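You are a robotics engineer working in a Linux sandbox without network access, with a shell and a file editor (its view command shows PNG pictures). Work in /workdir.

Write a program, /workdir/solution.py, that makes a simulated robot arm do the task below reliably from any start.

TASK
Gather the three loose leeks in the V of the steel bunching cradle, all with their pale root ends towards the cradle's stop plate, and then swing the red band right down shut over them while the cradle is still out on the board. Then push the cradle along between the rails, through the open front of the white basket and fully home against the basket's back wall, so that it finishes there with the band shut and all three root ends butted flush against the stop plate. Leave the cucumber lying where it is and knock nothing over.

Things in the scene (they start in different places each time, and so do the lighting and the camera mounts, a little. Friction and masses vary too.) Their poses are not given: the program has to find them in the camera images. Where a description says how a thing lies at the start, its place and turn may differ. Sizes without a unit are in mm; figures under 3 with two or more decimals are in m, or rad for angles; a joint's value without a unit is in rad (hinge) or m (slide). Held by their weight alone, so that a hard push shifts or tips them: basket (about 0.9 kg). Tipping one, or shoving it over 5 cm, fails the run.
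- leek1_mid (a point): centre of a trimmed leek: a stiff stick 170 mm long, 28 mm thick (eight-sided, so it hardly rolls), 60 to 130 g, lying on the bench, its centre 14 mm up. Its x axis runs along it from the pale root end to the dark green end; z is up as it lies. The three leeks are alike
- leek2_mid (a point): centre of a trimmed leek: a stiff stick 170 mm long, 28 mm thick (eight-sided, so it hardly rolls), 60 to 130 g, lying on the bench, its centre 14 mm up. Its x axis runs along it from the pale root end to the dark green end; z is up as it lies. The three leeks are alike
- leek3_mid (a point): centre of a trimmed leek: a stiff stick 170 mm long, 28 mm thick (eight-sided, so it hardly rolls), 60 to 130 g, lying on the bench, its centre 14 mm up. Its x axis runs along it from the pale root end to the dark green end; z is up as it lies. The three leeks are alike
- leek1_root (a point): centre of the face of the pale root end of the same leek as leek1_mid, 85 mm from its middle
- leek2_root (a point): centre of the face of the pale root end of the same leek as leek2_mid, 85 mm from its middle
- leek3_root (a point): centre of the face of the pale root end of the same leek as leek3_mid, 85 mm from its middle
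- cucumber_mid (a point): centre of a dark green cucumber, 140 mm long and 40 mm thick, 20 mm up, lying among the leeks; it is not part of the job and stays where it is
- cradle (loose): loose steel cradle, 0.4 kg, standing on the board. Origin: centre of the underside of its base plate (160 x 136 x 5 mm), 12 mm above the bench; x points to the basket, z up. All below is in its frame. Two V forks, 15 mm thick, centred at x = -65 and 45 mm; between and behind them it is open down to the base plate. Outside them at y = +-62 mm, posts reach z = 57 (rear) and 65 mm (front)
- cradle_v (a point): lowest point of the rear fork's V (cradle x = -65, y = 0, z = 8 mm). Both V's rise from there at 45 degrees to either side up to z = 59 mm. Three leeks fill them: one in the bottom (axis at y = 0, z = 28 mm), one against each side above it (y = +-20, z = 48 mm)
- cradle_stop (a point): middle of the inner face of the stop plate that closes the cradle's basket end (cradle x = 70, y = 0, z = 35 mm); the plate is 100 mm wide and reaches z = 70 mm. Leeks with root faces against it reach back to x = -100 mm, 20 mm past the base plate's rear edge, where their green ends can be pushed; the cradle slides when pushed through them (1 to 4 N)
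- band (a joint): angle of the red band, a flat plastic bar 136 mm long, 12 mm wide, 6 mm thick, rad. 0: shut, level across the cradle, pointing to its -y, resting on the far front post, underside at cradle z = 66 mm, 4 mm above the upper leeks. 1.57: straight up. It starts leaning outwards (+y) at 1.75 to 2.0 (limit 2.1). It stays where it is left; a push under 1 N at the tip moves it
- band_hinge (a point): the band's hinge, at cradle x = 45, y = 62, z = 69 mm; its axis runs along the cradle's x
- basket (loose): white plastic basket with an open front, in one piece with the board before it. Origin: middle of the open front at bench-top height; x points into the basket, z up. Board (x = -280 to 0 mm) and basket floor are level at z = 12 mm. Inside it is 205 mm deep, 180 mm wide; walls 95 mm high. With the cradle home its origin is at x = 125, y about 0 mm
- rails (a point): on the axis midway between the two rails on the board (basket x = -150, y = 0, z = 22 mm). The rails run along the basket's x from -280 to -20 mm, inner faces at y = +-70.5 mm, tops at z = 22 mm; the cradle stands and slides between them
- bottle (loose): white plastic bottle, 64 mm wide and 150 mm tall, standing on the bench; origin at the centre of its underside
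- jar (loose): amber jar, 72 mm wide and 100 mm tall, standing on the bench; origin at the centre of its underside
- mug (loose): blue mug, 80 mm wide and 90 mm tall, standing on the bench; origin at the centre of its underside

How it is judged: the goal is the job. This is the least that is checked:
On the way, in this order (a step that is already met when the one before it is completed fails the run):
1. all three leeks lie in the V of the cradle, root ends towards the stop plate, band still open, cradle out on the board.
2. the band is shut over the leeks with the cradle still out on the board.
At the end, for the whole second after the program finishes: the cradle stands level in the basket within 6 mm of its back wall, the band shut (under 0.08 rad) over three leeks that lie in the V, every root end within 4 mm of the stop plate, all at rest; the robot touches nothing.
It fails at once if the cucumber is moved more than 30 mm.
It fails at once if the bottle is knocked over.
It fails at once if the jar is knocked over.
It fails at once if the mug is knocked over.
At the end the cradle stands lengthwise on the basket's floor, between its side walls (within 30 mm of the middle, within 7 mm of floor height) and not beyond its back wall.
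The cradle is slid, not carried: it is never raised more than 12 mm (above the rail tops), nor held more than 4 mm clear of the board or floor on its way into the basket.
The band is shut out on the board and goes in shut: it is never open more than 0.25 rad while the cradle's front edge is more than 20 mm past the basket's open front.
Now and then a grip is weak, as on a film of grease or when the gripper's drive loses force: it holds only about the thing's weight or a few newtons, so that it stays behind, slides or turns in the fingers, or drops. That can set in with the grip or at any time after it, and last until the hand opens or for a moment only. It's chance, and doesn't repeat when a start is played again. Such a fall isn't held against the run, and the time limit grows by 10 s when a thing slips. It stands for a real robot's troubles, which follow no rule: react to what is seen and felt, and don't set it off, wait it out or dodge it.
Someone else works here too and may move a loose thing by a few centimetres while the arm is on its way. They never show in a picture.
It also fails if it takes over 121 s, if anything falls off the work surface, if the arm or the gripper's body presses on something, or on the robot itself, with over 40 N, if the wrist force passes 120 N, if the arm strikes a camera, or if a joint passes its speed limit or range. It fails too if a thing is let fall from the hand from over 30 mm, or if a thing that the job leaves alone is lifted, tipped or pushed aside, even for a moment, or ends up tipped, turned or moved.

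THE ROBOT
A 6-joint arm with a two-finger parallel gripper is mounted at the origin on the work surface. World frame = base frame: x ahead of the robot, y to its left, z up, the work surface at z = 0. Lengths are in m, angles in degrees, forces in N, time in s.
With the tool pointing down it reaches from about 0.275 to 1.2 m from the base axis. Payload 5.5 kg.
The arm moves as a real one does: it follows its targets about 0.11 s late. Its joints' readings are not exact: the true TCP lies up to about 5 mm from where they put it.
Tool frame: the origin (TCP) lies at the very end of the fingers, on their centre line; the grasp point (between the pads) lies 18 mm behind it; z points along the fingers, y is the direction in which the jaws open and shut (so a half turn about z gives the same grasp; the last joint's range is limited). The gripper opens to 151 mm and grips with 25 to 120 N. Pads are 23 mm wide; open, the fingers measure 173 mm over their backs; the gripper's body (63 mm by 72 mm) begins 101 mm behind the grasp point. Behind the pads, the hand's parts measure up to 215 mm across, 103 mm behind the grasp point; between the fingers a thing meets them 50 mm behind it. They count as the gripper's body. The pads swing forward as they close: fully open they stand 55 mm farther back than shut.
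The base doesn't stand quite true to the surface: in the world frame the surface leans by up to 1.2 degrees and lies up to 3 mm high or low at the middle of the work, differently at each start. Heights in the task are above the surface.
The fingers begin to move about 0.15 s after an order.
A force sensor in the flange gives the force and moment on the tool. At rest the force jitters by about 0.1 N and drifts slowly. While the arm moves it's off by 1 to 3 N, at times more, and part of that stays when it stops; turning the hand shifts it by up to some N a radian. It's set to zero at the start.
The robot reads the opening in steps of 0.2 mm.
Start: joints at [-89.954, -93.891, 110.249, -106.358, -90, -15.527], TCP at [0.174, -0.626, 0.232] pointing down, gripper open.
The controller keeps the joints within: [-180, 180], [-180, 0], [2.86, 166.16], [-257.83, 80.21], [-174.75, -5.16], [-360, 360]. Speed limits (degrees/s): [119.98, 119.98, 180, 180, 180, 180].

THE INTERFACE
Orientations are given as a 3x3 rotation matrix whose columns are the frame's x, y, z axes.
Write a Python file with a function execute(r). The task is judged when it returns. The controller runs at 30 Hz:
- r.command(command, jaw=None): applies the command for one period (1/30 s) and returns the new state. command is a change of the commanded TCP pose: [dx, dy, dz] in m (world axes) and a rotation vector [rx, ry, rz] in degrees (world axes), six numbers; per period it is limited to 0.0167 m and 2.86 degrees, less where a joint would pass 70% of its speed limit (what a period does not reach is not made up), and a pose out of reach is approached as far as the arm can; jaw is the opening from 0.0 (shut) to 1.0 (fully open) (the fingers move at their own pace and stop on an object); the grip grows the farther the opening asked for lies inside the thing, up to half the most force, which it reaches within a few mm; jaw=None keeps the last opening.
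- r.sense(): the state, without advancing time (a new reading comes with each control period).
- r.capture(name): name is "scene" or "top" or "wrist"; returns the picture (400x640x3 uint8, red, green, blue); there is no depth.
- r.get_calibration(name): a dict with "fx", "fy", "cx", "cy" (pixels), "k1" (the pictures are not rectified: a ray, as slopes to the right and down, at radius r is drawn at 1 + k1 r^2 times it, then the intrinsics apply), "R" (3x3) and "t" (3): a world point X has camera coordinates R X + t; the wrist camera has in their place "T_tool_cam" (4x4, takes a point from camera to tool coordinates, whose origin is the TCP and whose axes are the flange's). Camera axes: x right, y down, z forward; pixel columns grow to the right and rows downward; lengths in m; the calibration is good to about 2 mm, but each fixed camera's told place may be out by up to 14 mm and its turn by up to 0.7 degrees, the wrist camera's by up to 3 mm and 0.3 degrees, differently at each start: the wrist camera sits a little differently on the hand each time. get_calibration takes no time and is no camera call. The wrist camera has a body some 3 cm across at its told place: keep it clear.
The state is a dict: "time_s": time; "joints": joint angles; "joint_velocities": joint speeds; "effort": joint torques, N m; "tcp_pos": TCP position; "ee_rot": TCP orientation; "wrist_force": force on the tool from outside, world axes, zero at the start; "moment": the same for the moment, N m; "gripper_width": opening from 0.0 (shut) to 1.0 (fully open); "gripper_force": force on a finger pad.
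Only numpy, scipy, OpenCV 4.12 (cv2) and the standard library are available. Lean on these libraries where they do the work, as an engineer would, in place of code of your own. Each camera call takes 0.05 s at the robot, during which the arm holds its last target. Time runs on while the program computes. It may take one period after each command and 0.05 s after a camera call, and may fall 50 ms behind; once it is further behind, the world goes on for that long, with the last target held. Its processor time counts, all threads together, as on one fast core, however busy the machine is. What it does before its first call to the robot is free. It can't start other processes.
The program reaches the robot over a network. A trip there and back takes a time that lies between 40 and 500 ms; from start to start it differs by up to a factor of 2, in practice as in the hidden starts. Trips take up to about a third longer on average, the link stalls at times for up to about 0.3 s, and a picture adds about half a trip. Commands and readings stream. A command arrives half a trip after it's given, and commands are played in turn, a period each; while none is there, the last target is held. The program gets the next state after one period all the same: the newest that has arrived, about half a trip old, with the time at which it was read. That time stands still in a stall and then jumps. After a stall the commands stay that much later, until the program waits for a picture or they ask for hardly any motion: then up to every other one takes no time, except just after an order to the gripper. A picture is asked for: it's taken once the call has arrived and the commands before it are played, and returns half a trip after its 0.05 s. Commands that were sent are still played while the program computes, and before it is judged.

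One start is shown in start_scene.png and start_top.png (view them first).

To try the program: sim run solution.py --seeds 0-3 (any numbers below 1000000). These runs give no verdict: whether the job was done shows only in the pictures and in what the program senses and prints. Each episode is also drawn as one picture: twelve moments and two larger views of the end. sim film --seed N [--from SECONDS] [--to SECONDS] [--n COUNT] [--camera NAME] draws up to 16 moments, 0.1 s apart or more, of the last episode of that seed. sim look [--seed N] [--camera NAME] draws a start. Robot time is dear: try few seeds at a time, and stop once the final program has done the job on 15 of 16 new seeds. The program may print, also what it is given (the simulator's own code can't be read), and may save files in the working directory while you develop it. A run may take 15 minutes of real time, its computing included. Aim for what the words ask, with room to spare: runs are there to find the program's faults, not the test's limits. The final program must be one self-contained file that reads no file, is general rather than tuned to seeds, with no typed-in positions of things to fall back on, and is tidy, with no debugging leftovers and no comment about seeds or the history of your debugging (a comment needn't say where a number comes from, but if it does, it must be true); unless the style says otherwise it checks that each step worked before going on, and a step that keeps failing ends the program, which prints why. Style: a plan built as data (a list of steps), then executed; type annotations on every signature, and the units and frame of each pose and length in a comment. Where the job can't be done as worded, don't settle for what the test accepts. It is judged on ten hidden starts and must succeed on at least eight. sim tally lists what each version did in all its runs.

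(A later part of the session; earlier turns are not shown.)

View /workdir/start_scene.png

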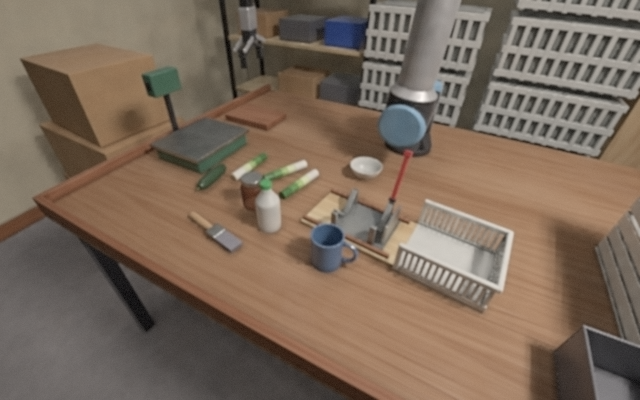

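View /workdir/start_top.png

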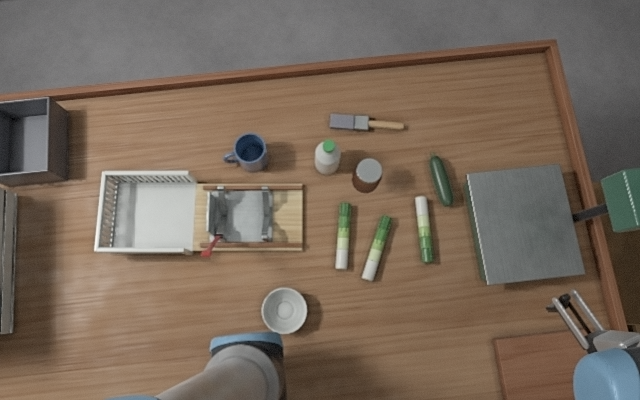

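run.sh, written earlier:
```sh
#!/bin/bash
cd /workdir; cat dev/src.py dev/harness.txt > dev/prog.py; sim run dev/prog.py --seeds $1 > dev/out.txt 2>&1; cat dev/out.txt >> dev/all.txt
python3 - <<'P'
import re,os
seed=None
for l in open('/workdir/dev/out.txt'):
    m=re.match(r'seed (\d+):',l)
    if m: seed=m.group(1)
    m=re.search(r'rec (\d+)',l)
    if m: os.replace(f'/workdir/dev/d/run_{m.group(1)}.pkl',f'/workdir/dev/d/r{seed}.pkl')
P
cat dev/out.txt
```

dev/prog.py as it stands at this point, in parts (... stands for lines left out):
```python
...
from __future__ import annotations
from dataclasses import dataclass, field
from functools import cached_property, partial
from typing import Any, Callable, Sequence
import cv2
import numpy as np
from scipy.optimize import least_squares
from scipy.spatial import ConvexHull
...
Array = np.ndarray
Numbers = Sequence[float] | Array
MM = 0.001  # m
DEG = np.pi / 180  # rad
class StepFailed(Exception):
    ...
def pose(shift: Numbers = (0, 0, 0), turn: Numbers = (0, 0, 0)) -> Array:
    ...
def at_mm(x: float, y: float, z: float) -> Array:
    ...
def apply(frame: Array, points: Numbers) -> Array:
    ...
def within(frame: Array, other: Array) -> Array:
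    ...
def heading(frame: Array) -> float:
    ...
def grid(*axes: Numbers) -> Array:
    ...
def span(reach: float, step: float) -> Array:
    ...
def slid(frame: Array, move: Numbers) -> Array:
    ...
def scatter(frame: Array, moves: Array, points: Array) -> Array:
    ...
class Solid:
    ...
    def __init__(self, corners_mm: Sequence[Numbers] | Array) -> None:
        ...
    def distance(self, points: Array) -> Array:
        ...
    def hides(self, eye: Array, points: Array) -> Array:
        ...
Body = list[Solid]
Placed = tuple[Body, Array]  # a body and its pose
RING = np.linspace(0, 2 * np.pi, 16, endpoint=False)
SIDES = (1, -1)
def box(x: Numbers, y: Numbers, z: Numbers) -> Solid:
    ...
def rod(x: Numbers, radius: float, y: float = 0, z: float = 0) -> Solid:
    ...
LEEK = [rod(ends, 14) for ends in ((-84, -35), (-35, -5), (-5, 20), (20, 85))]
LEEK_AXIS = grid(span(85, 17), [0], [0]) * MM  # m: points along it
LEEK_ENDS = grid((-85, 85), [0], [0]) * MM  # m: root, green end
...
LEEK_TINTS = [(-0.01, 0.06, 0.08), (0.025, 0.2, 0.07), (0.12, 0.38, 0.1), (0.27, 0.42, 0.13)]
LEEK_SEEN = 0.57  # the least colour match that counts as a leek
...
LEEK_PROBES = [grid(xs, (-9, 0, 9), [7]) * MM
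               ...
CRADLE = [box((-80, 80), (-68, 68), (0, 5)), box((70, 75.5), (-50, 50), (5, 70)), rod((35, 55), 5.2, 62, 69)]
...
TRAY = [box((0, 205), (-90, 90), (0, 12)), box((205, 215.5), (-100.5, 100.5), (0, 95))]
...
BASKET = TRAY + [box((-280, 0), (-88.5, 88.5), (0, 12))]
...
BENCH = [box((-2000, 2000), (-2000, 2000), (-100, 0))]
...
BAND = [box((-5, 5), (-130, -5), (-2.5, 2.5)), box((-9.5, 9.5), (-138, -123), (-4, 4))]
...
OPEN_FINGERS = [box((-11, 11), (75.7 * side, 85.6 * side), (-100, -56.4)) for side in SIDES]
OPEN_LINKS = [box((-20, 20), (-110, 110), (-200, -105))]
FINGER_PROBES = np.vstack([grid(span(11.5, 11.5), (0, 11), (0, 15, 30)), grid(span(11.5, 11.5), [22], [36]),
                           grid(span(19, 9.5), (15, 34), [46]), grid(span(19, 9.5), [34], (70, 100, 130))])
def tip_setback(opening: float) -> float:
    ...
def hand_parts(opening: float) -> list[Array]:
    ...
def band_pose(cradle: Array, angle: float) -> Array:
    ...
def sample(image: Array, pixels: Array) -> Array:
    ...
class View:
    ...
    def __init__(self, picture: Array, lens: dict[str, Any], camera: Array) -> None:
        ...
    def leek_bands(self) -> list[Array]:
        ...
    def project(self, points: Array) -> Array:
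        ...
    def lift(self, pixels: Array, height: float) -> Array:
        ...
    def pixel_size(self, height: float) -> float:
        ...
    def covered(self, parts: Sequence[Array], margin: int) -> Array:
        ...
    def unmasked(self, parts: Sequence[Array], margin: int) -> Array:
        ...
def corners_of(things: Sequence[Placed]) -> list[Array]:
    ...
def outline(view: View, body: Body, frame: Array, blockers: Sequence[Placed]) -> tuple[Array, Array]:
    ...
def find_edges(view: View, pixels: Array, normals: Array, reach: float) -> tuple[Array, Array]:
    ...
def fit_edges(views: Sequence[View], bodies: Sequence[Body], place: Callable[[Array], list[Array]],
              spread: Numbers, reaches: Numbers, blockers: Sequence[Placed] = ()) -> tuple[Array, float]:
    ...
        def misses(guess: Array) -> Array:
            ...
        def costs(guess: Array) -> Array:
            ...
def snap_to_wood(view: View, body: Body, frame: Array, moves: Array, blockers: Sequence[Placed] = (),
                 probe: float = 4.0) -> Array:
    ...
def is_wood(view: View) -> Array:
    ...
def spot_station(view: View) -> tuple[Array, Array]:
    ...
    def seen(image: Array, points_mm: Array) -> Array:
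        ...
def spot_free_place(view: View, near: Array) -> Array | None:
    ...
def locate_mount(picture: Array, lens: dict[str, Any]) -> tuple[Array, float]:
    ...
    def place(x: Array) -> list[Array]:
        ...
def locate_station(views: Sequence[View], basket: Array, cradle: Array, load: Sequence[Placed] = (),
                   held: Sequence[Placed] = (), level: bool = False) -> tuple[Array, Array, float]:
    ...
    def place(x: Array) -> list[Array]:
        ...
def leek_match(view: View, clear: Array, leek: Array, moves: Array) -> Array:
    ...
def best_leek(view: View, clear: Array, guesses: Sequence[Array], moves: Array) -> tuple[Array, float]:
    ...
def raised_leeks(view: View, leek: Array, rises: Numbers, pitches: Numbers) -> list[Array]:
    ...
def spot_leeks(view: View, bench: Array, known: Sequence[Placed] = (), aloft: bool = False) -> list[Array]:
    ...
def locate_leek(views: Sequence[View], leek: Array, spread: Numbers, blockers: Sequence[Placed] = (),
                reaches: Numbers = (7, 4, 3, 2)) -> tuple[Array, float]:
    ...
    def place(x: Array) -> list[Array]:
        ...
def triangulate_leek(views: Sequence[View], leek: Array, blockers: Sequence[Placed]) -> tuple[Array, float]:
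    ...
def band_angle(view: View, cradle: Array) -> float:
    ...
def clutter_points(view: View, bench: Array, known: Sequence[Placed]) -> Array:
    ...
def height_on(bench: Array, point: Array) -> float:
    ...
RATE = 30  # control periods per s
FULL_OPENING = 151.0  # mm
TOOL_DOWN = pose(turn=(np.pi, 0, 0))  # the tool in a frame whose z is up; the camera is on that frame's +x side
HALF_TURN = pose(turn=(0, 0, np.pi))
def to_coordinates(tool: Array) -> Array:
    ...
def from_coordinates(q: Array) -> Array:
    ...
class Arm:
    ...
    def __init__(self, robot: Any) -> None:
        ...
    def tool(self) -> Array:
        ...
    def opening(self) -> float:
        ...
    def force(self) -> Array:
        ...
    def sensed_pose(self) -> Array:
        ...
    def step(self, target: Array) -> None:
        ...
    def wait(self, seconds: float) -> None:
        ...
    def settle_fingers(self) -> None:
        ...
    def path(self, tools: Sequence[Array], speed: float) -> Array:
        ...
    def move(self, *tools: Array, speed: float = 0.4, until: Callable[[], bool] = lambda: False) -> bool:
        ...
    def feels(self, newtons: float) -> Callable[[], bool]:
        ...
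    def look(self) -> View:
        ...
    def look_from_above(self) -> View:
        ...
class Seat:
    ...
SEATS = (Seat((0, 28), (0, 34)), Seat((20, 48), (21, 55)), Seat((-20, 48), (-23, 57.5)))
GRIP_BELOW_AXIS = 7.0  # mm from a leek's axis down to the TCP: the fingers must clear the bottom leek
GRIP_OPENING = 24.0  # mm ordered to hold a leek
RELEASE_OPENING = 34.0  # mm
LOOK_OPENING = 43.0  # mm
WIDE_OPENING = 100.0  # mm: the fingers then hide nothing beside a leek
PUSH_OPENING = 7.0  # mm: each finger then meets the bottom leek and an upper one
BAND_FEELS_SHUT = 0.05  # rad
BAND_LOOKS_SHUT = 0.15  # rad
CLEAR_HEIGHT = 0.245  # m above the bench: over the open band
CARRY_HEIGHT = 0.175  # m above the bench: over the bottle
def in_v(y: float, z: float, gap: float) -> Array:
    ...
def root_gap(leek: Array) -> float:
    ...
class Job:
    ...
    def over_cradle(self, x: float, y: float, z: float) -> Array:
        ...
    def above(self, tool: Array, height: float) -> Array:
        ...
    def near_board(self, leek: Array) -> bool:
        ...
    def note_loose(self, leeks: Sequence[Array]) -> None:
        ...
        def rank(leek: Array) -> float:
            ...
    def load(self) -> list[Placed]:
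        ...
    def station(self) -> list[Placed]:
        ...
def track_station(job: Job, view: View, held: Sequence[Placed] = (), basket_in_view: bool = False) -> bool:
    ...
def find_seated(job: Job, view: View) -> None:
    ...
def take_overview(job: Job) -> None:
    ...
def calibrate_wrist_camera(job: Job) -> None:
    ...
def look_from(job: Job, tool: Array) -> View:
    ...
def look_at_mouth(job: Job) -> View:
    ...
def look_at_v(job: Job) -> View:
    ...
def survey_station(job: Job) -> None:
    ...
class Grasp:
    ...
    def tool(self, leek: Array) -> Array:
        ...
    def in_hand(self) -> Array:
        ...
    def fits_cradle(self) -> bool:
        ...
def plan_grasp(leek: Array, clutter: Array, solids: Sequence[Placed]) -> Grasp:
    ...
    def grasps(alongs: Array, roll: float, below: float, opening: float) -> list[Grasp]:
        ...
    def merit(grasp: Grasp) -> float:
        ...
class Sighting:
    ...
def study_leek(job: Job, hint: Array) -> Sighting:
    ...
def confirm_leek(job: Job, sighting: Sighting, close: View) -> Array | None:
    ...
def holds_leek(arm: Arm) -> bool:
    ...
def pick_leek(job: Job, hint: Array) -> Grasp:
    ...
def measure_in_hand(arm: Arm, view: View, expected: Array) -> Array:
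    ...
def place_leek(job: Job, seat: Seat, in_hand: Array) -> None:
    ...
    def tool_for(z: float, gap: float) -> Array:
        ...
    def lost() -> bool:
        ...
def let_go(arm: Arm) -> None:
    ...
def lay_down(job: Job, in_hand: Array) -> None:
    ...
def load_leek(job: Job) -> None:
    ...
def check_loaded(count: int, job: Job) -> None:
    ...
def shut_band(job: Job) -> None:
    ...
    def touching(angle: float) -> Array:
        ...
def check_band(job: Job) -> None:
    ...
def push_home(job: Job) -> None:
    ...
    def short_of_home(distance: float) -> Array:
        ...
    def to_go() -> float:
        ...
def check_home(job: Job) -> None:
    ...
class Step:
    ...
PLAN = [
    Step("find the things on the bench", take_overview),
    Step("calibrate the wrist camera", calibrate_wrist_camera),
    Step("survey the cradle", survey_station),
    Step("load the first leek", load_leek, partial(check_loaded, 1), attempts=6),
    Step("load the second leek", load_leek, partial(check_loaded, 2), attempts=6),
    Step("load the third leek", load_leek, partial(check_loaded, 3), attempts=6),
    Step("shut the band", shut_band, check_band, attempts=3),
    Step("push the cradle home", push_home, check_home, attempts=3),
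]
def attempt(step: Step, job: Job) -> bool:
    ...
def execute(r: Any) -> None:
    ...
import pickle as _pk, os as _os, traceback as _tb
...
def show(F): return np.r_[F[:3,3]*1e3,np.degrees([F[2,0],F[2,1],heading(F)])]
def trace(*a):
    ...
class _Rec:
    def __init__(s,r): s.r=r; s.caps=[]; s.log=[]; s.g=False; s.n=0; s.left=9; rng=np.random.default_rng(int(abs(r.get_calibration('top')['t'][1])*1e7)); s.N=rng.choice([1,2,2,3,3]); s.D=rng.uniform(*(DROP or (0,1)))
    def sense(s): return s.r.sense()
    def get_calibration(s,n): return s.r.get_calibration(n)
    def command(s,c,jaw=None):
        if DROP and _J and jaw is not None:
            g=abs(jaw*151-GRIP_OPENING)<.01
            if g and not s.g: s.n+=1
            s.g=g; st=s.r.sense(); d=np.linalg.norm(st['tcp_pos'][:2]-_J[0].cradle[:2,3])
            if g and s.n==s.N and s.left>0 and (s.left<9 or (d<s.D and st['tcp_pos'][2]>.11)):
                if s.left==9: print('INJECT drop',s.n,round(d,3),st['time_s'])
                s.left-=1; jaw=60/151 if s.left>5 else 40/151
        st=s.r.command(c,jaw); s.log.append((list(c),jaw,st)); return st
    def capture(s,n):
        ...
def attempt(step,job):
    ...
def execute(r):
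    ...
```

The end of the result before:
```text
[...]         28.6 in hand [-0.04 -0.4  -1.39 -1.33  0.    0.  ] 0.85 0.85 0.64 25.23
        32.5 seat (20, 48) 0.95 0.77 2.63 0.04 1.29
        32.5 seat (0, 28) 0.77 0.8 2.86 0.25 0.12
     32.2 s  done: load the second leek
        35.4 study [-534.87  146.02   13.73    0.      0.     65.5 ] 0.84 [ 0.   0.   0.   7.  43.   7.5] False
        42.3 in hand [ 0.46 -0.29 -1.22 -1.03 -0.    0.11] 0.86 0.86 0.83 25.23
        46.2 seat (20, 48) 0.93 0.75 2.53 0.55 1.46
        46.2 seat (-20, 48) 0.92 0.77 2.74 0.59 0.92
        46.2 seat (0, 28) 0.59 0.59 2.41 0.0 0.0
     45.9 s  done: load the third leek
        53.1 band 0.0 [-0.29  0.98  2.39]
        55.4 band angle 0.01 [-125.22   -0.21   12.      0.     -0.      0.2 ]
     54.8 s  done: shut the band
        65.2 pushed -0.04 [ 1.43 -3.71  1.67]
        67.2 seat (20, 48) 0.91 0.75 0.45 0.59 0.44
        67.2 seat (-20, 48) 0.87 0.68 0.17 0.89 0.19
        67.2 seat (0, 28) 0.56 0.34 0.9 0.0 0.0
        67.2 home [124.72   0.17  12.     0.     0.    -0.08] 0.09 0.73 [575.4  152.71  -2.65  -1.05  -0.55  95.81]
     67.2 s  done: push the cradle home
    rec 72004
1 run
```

```bash
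cd /workdir/dev; sed -i "s/d=np.linalg.norm(st\['tcp_pos'\]\[:2\]-_J\[0\].cradle\[:2,3\])/d=np.linalg.norm(_J[0].arm.target[:2]-_J[0].cradle[:2,3])/" harness.txt; ./run.sh 20-27 "(0.11,0.22)" | grep -v -E "lifted 25|drawn|track|in hand|done: (find|cal|surv)|seat|mount|overview|survey|close|final|pushed|band angle"
```

```text
seed 20: ran (112.17 s, 9.45 s of it while the program computed)
  peaks (forces smoothed over 0.04 s; joint_speed as a share of its limit): {'wrist_N': 42.67, 'joint_speed': 0.58}; upsets: ['leek1 was moved 26 mm at 8.4 s']
  printed:
        9.3 study [-457.03   12.11   14.41    0.     -0.   -112.23] 0.93 [ 0.   0.   0.   7.  43.   7.5] False
     19.7 s  done: load the first leek
        22.8 study [-522.59   70.8    11.52    0.      0.     78.14] 0.9 [ 0.    0.    0.    7.   43.    7.16] False
    INJECT drop 2 0.11 28.325
    load the second leek: the leek slipped out of the hand
     31.2 s  done: load the second leek
        34.1 study [-618.82   11.04    8.69    0.      0.   -110.99] 0.85 [ 0.   0.   0.   7.  43.   7.5] False
        45.6 stock 3 [array([-151.98,  -22.36,   55.2 ,    2.18,    0.  , -179.64]), array([-183.45,   19.37,   28.21,    9.11,    0.52, -179.01]), array([-148.53,   -8.24,   13.96,  -18.43,   -0.92, -178.84])]
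    load the third leek: 0 leeks lie in the V, not 3
        48.8 study [-151.91  -22.28   56.67    1.07    0.   -179.47] 0.66 [  0.  -24.    0.    7.   43.    7.5] True
    The fingers met something on the way down; looking again.
        57.2 study [-151.95  -18.09   55.88    1.55    1.53 -179.71] 0.67 [ 0.   0.  -2.   7.  43.   5.5] True
    The fingers met something on the way down; looking again.
        65.7 study [-152.24  -14.35   55.28    3.38    0.58  179.62] 0.71 [-0.21 18.    0.    7.   39.    4.89] True
    The fingers met something on the way down; looking again.
        74.9 study [-152.33  -11.58   55.68    2.93    0.53  178.96] 0.7 [ 0.    0.   -2.    7.   43.    4.92] True
    The fingers met something on the way down; looking again.
    load the third leek: the leek could not be picked up
        85.6 stock 3 [array([-173.66,   22.39,   58.32,  -14.99,   -1.58,  179.21]), array([-151.81,  -18.17,   54.33,    3.03,   -0.  ,  179.79]), array([-154.14,    7.35,   17.97,    8.34,    0.61, -179.54])]
    load the third leek: 0 leeks lie in the V, not 3
        89.6 study [-176.62   22.98   56.38    1.33   -0.01 -179.58] 0.74 [  0.21 -18.    -4.     7.    39.     1.5 ] True
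    load the third leek: the leek has to be laid down first
        104.2 stock 0 []
    load the third leek: 2 leeks lie in the V, not 3
    load the third leek: no loose leek is in sight
        106.2 stock 0 []
    load the third leek: 2 leeks lie in the V, not 3
    load the third leek: no loose leek is in sight
        108.4 stock 0 []
    load the third leek: 2 leeks lie in the V, not 3
    load the third leek: no loose leek is in sight
        110.6 stock 0 []
    load the third leek: 2 leeks lie in the V, not 3
    Stopped: could not load the third leek in 6 attempts.
    rec 87239
seed 21: ran (64.93 s, 4.03 s of it while the program computed)
  peaks (forces smoothed over 0.04 s; joint_speed as a share of its limit): {'wrist_N': 8.82, 'joint_speed': 0.58}
  printed:
        8.7 study [-394.73  -87.29   13.74   -0.      0.    -84.97] 0.86 [ 0.   0.   0.   7.  43.   7.5] False
     18.7 s  done: load the first leek
        21.3 study [-470.82 -103.89   13.6    -0.      0.    -92.26] 0.86 [ 0.   0.   0.   7.  43.   7.5] False
     31.0 s  done: load the second leek
        33.9 study [-545.54   -1.8    12.45   -0.     -0.     76.67] 0.88 [ 0.   0.   0.   7.  43.   7.5] False
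    INJECT drop 3 0.104 39.0833
    load the third leek: the leek slipped out of the hand
     41.5 s  done: load the third leek
        48.6 band 0.0 [-4.08 -1.28  2.9 ]
     50.2 s  done: shut the band
        63.4 home [123.43   1.17  12.     0.     0.    -0.04] 0.02 0.52 [502.02 122.45  -0.54  -1.3    0.69  82.91]
     63.3 s  done: push the cradle home
    rec 64368
seed 22: ran (86.24 s, 5.26 s of it while the program computed)
  peaks (forces smoothed over 0.04 s; joint_speed as a share of its limit): {'wrist_N': 13.05, 'joint_speed': 0.59}
  printed:
        9.5 study [-409.12   90.12   15.11   -0.     -0.     77.44] 0.98 [ 0.   0.   0.   7.  43.   7.5] False
     20.1 s  done: load the first leek
        22.8 study [-485.14   58.93   14.51   -0.     -0.   -104.22] 0.92 [ 0.   0.   0.   7.  43.   7.5] False
    INJECT drop 2 0.207 27.9333
    load the second leek: the leek slipped out of the hand
        31.7 stock 1 [array([-270.22,  105.11,   21.71,    9.82,   -0.59, -124.53]), array([-574.16,   49.07,   14.  ,    0.  ,   -0.  , -102.  ])]
    load the second leek: 1 leeks lie in the V, not 2
        35.3 study [-268.63  103.28   30.57   12.48   -0.62 -124.46] 0.89 [  0.  -18.    0.    7.   43.    7.5] True
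     48.9 s  done: load the second leek
        52.0 study [-575.57   48.75   12.44    0.      0.   -100.97] 0.87 [ 0.   0.   0.   7.  43.   7.5] False
     62.4 s  done: load the third leek
        70.2 band -0.01 [3.04 1.99 2.66]
     72.0 s  done: shut the band
        84.7 home [124.74   0.33  12.     0.     0.    -0.  ] 0.02 0.6 [545.05 146.3   -2.3   -0.74   0.42  92.57]
     84.6 s  done: push the cradle home
    rec 80774
seed 23: ran (84.32 s, 4.17 s of it while the program computed)
  peaks (forces smoothed over 0.04 s; joint_speed as a share of its limit): {'wrist_N': 10.06, 'joint_speed': 0.59}; upsets: ['leek1 was moved 27 mm at 9.3 s']
  printed:
        8.2 study [-416.4    -0.44   14.77   -0.      0.     89.13] 0.94 [ 0.   0.   0.   7.  43.   7.5] False
    INJECT drop 1 0.171 12.7833
    load the first leek: the leek slipped out of the hand
        15.7 stock 1 [array([-245.03,   13.89,   21.12,  -15.47,   -0.45,  166.65]), array([-562.89,   27.75,   14.  ,    0.  ,   -0.  , -106.  ]), array([-631.55,  -31.27,   14.  ,    0.  ,   -0.  , -112.  ])]
    load the first leek: 0 leeks lie in the V, not 1
        18.5 study [-243.87   14.36   32.35  -10.67   -0.04  165.74] 0.82 [ 0.   0.   0.   7.  43.   7.5] True
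     31.2 s  done: load the first leek
        33.7 study [-558.8    27.63   12.28    0.      0.   -105.33] 0.93 [  0.   -21.     0.     7.    43.     5.93] False
     43.4 s  done: load the second leek
        46.2 study [-627.92  -34.33    9.13    0.      0.   -110.4 ] 0.91 [ 0.   0.   0.   7.  43.   7.5] False
        50.2 lifted 23.9 0.0
    The leek stayed behind; trying again.
        52.2 study [-627.74  -34.11   10.05    0.      0.   -110.65] 0.85 [ 0.   0.   0.   7.  43.   7.5] False
     62.2 s  done: load the third leek
        69.2 band 0.01 [-14.03  -0.63   2.18]
     70.8 s  done: shut the band
        82.8 home [124.61  -1.94  12.     0.     0.    -0.15] 0.03 0.75 [607.05 187.39  -1.65  -1.35  -0.67  83.19]
     82.6 s  done: push the cradle home
    rec 75895
seed 24: ran (68.04 s, 4.46 s of it while the program computed)
  peaks (forces smoothed over 0.04 s; joint_speed as a share of its limit): {'wrist_N': 13.9, 'joint_speed': 0.6}; upsets: ['leek1 was moved 35 mm at 10.4 s']
  printed:
        9.0 study [-386.11   87.96   15.27   -0.      0.     69.12] 0.9 [ 0.   0.   0.   7.  43.   7.5] False
        13.1 lifted 27.22 12.81
     19.4 s  done: load the first leek
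        22.6 study [-475.93   55.13   15.     -0.     -0.    -98.25] 0.89 [ 0.   0.   0.   7.  43.   7.5] False
     32.7 s  done: load the second leek
        35.5 study [-628.45   49.9    14.01   -0.      0.    -97.1 ] 0.93 [ 0.   0.   0.   7.  43.   7.5] False
    INJECT drop 3 0.126 40.8667
    load the third leek: the leek slipped out of the hand
     43.4 s  done: load the third leek
        51.3 band -0.0 [ 4.05 -0.96  2.8 ]
     53.2 s  done: shut the band
        66.6 home [124.71   1.01  12.    -0.    -0.    -0.16] -0.01 -0.03 [520.4  142.87   5.98   0.47  -0.83  89.94]
     66.5 s  done: push the cradle home
    rec 36874
seed 25: ran (86.3 s, 6.63 s of it while the program computed)
  peaks (forces smoothed over 0.04 s; joint_speed as a share of its limit): {'wrist_N': 8.73, 'joint_speed': 0.7}
  printed:
        8.7 study [-427.82  -70.08   15.73   -0.     -0.   -104.4 ] 0.96 [ 0.   0.   0.   7.  43.   7.5] False
     18.4 s  done: load the first leek
        20.9 study [-500.22   -0.4    14.65   -0.      0.   -104.24] 0.93 [ 0.   0.   0.   7.  43.   7.5] False
    INJECT drop 2 0.141 25.8417
    load the second leek: the leek slipped out of the hand
        29.3 stock 1 [array([-190.38,   25.71,   60.31,   19.2 ,   -0.56, -158.27]), array([-569.46,   62.96,   14.  ,    0.  ,    0.  ,   84.  ])]
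    load the second leek: 1 leeks lie in the V, not 2
        32.6 study [-191.52   25.78   53.53   16.21   -0.5  -158.46] 0.77 [  0.44 -18.     0.     4.5   39.     5.46] True
     49.6 s  done: load the second leek
        52.5 study [-576.78   53.43   12.07    0.      0.     83.19] 0.89 [ 0.   0.   0.   7.  43.   7.5] False
     62.4 s  done: load the third leek
        69.9 band -0.0 [0.9  0.62 2.92]
     71.7 s  done: shut the band
        84.8 home [124.75   0.61  12.     0.     0.     0.05] 0.06 0.88 [522.01  74.45  -0.31  -0.91   0.96  87.41]
     84.7 s  done: push the cradle home
    rec 71218
seed 26: ran (81.7 s, 5.52 s of it while the program computed)
  peaks (forces smoothed over 0.04 s; joint_speed as a share of its limit): {'wrist_N': 9.66, 'joint_speed': 0.59}
  printed:
        8.3 study [-352.97  120.06   14.78   -0.     -0.    -89.67] 0.95 [ 0.   0.   0.   7.  43.   7.5] False
     18.3 s  done: load the first leek
        21.2 study [-460.41   76.76   14.35    0.      0.     91.43] 0.87 [ 0.   0.   0.   7.  43.   7.5] False
    INJECT drop 2 0.13 26.175
    load the second leek: the leek slipped out of the hand
        29.6 stock 1 [array([-254.79, -149.91,   36.58,  -10.41,   -0.04, -120.24]), array([-558.85,   62.11,   14.  ,   -0.  ,    0.  , -102.  ])]
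    load the second leek: 1 leeks lie in the V, not 2
        33.1 study [-259.66 -155.99   21.68   -7.07    0.09 -119.85] 0.91 [-0.21  0.    0.    7.   39.    5.5 ] True
     46.4 s  done: load the second leek
        49.1 study [-573.91   46.62   12.12   -0.      0.   -101.93] 0.91 [ 0.   0.   0.   7.  43.   7.5] False
     59.0 s  done: load the third leek
        66.3 band 0.0 [-2.24  0.06  2.47]
     67.9 s  done: shut the band
        80.2 home [124.91   0.67  12.     0.     0.    -0.22] 0.02 0.37 [558.78 168.46  -4.74  -1.07  -0.01  93.15]
     80.1 s  done: push the cradle home
    rec 56189
seed 27: ran (84.36 s, 4.34 s of it while the program computed)
  peaks (forces smoothed over 0.04 s; joint_speed as a share of its limit): {'wrist_N': 11.61, 'joint_speed': 0.6}; upsets: ['leek1 was moved 32 mm at 2.6 s']
  printed:
        8.8 study [-342.46  -25.55   14.7     0.      0.    -93.58] 0.87 [ 0.   0.   0.   7.  43.   7.5] False
     19.1 s  done: load the first leek
        22.2 study [-498.97   65.93   16.71   -0.      0.    -85.3 ] 0.94 [ 0.   9.   0.   7.  43.   7.5] False
     32.5 s  done: load the second leek
        35.5 study [-604.57   10.24   13.4    -0.      0.    102.34] 0.93 [ 0.   0.   0.   7.  43.   7.5] False
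    INJECT drop 3 0.179 41.0583
    load the third leek: the leek slipped out of the hand
        44.9 stock 1 [array([-273.19,  -50.13,   67.28,  -14.58,    0.29,  176.88])]
    load the third leek: 2 leeks lie in the V, not 3
        48.2 study [-295.98  -54.45   22.12   -7.42    0.    175.86] 0.84 [ 0.   3.   0.   7.  43.   7.2] True
     61.6 s  done: load the third leek
        68.9 band -0.0 [-8.09  4.39  3.14]
     70.7 s  done: shut the band
        82.8 home [124.53   0.34  12.    -0.    -0.     0.05] 0.02 1.01 [546.69 174.53   6.33   0.17  -1.04  87.25]
     82.7 s  done: push the cradle home
    rec 53752
8 run
```

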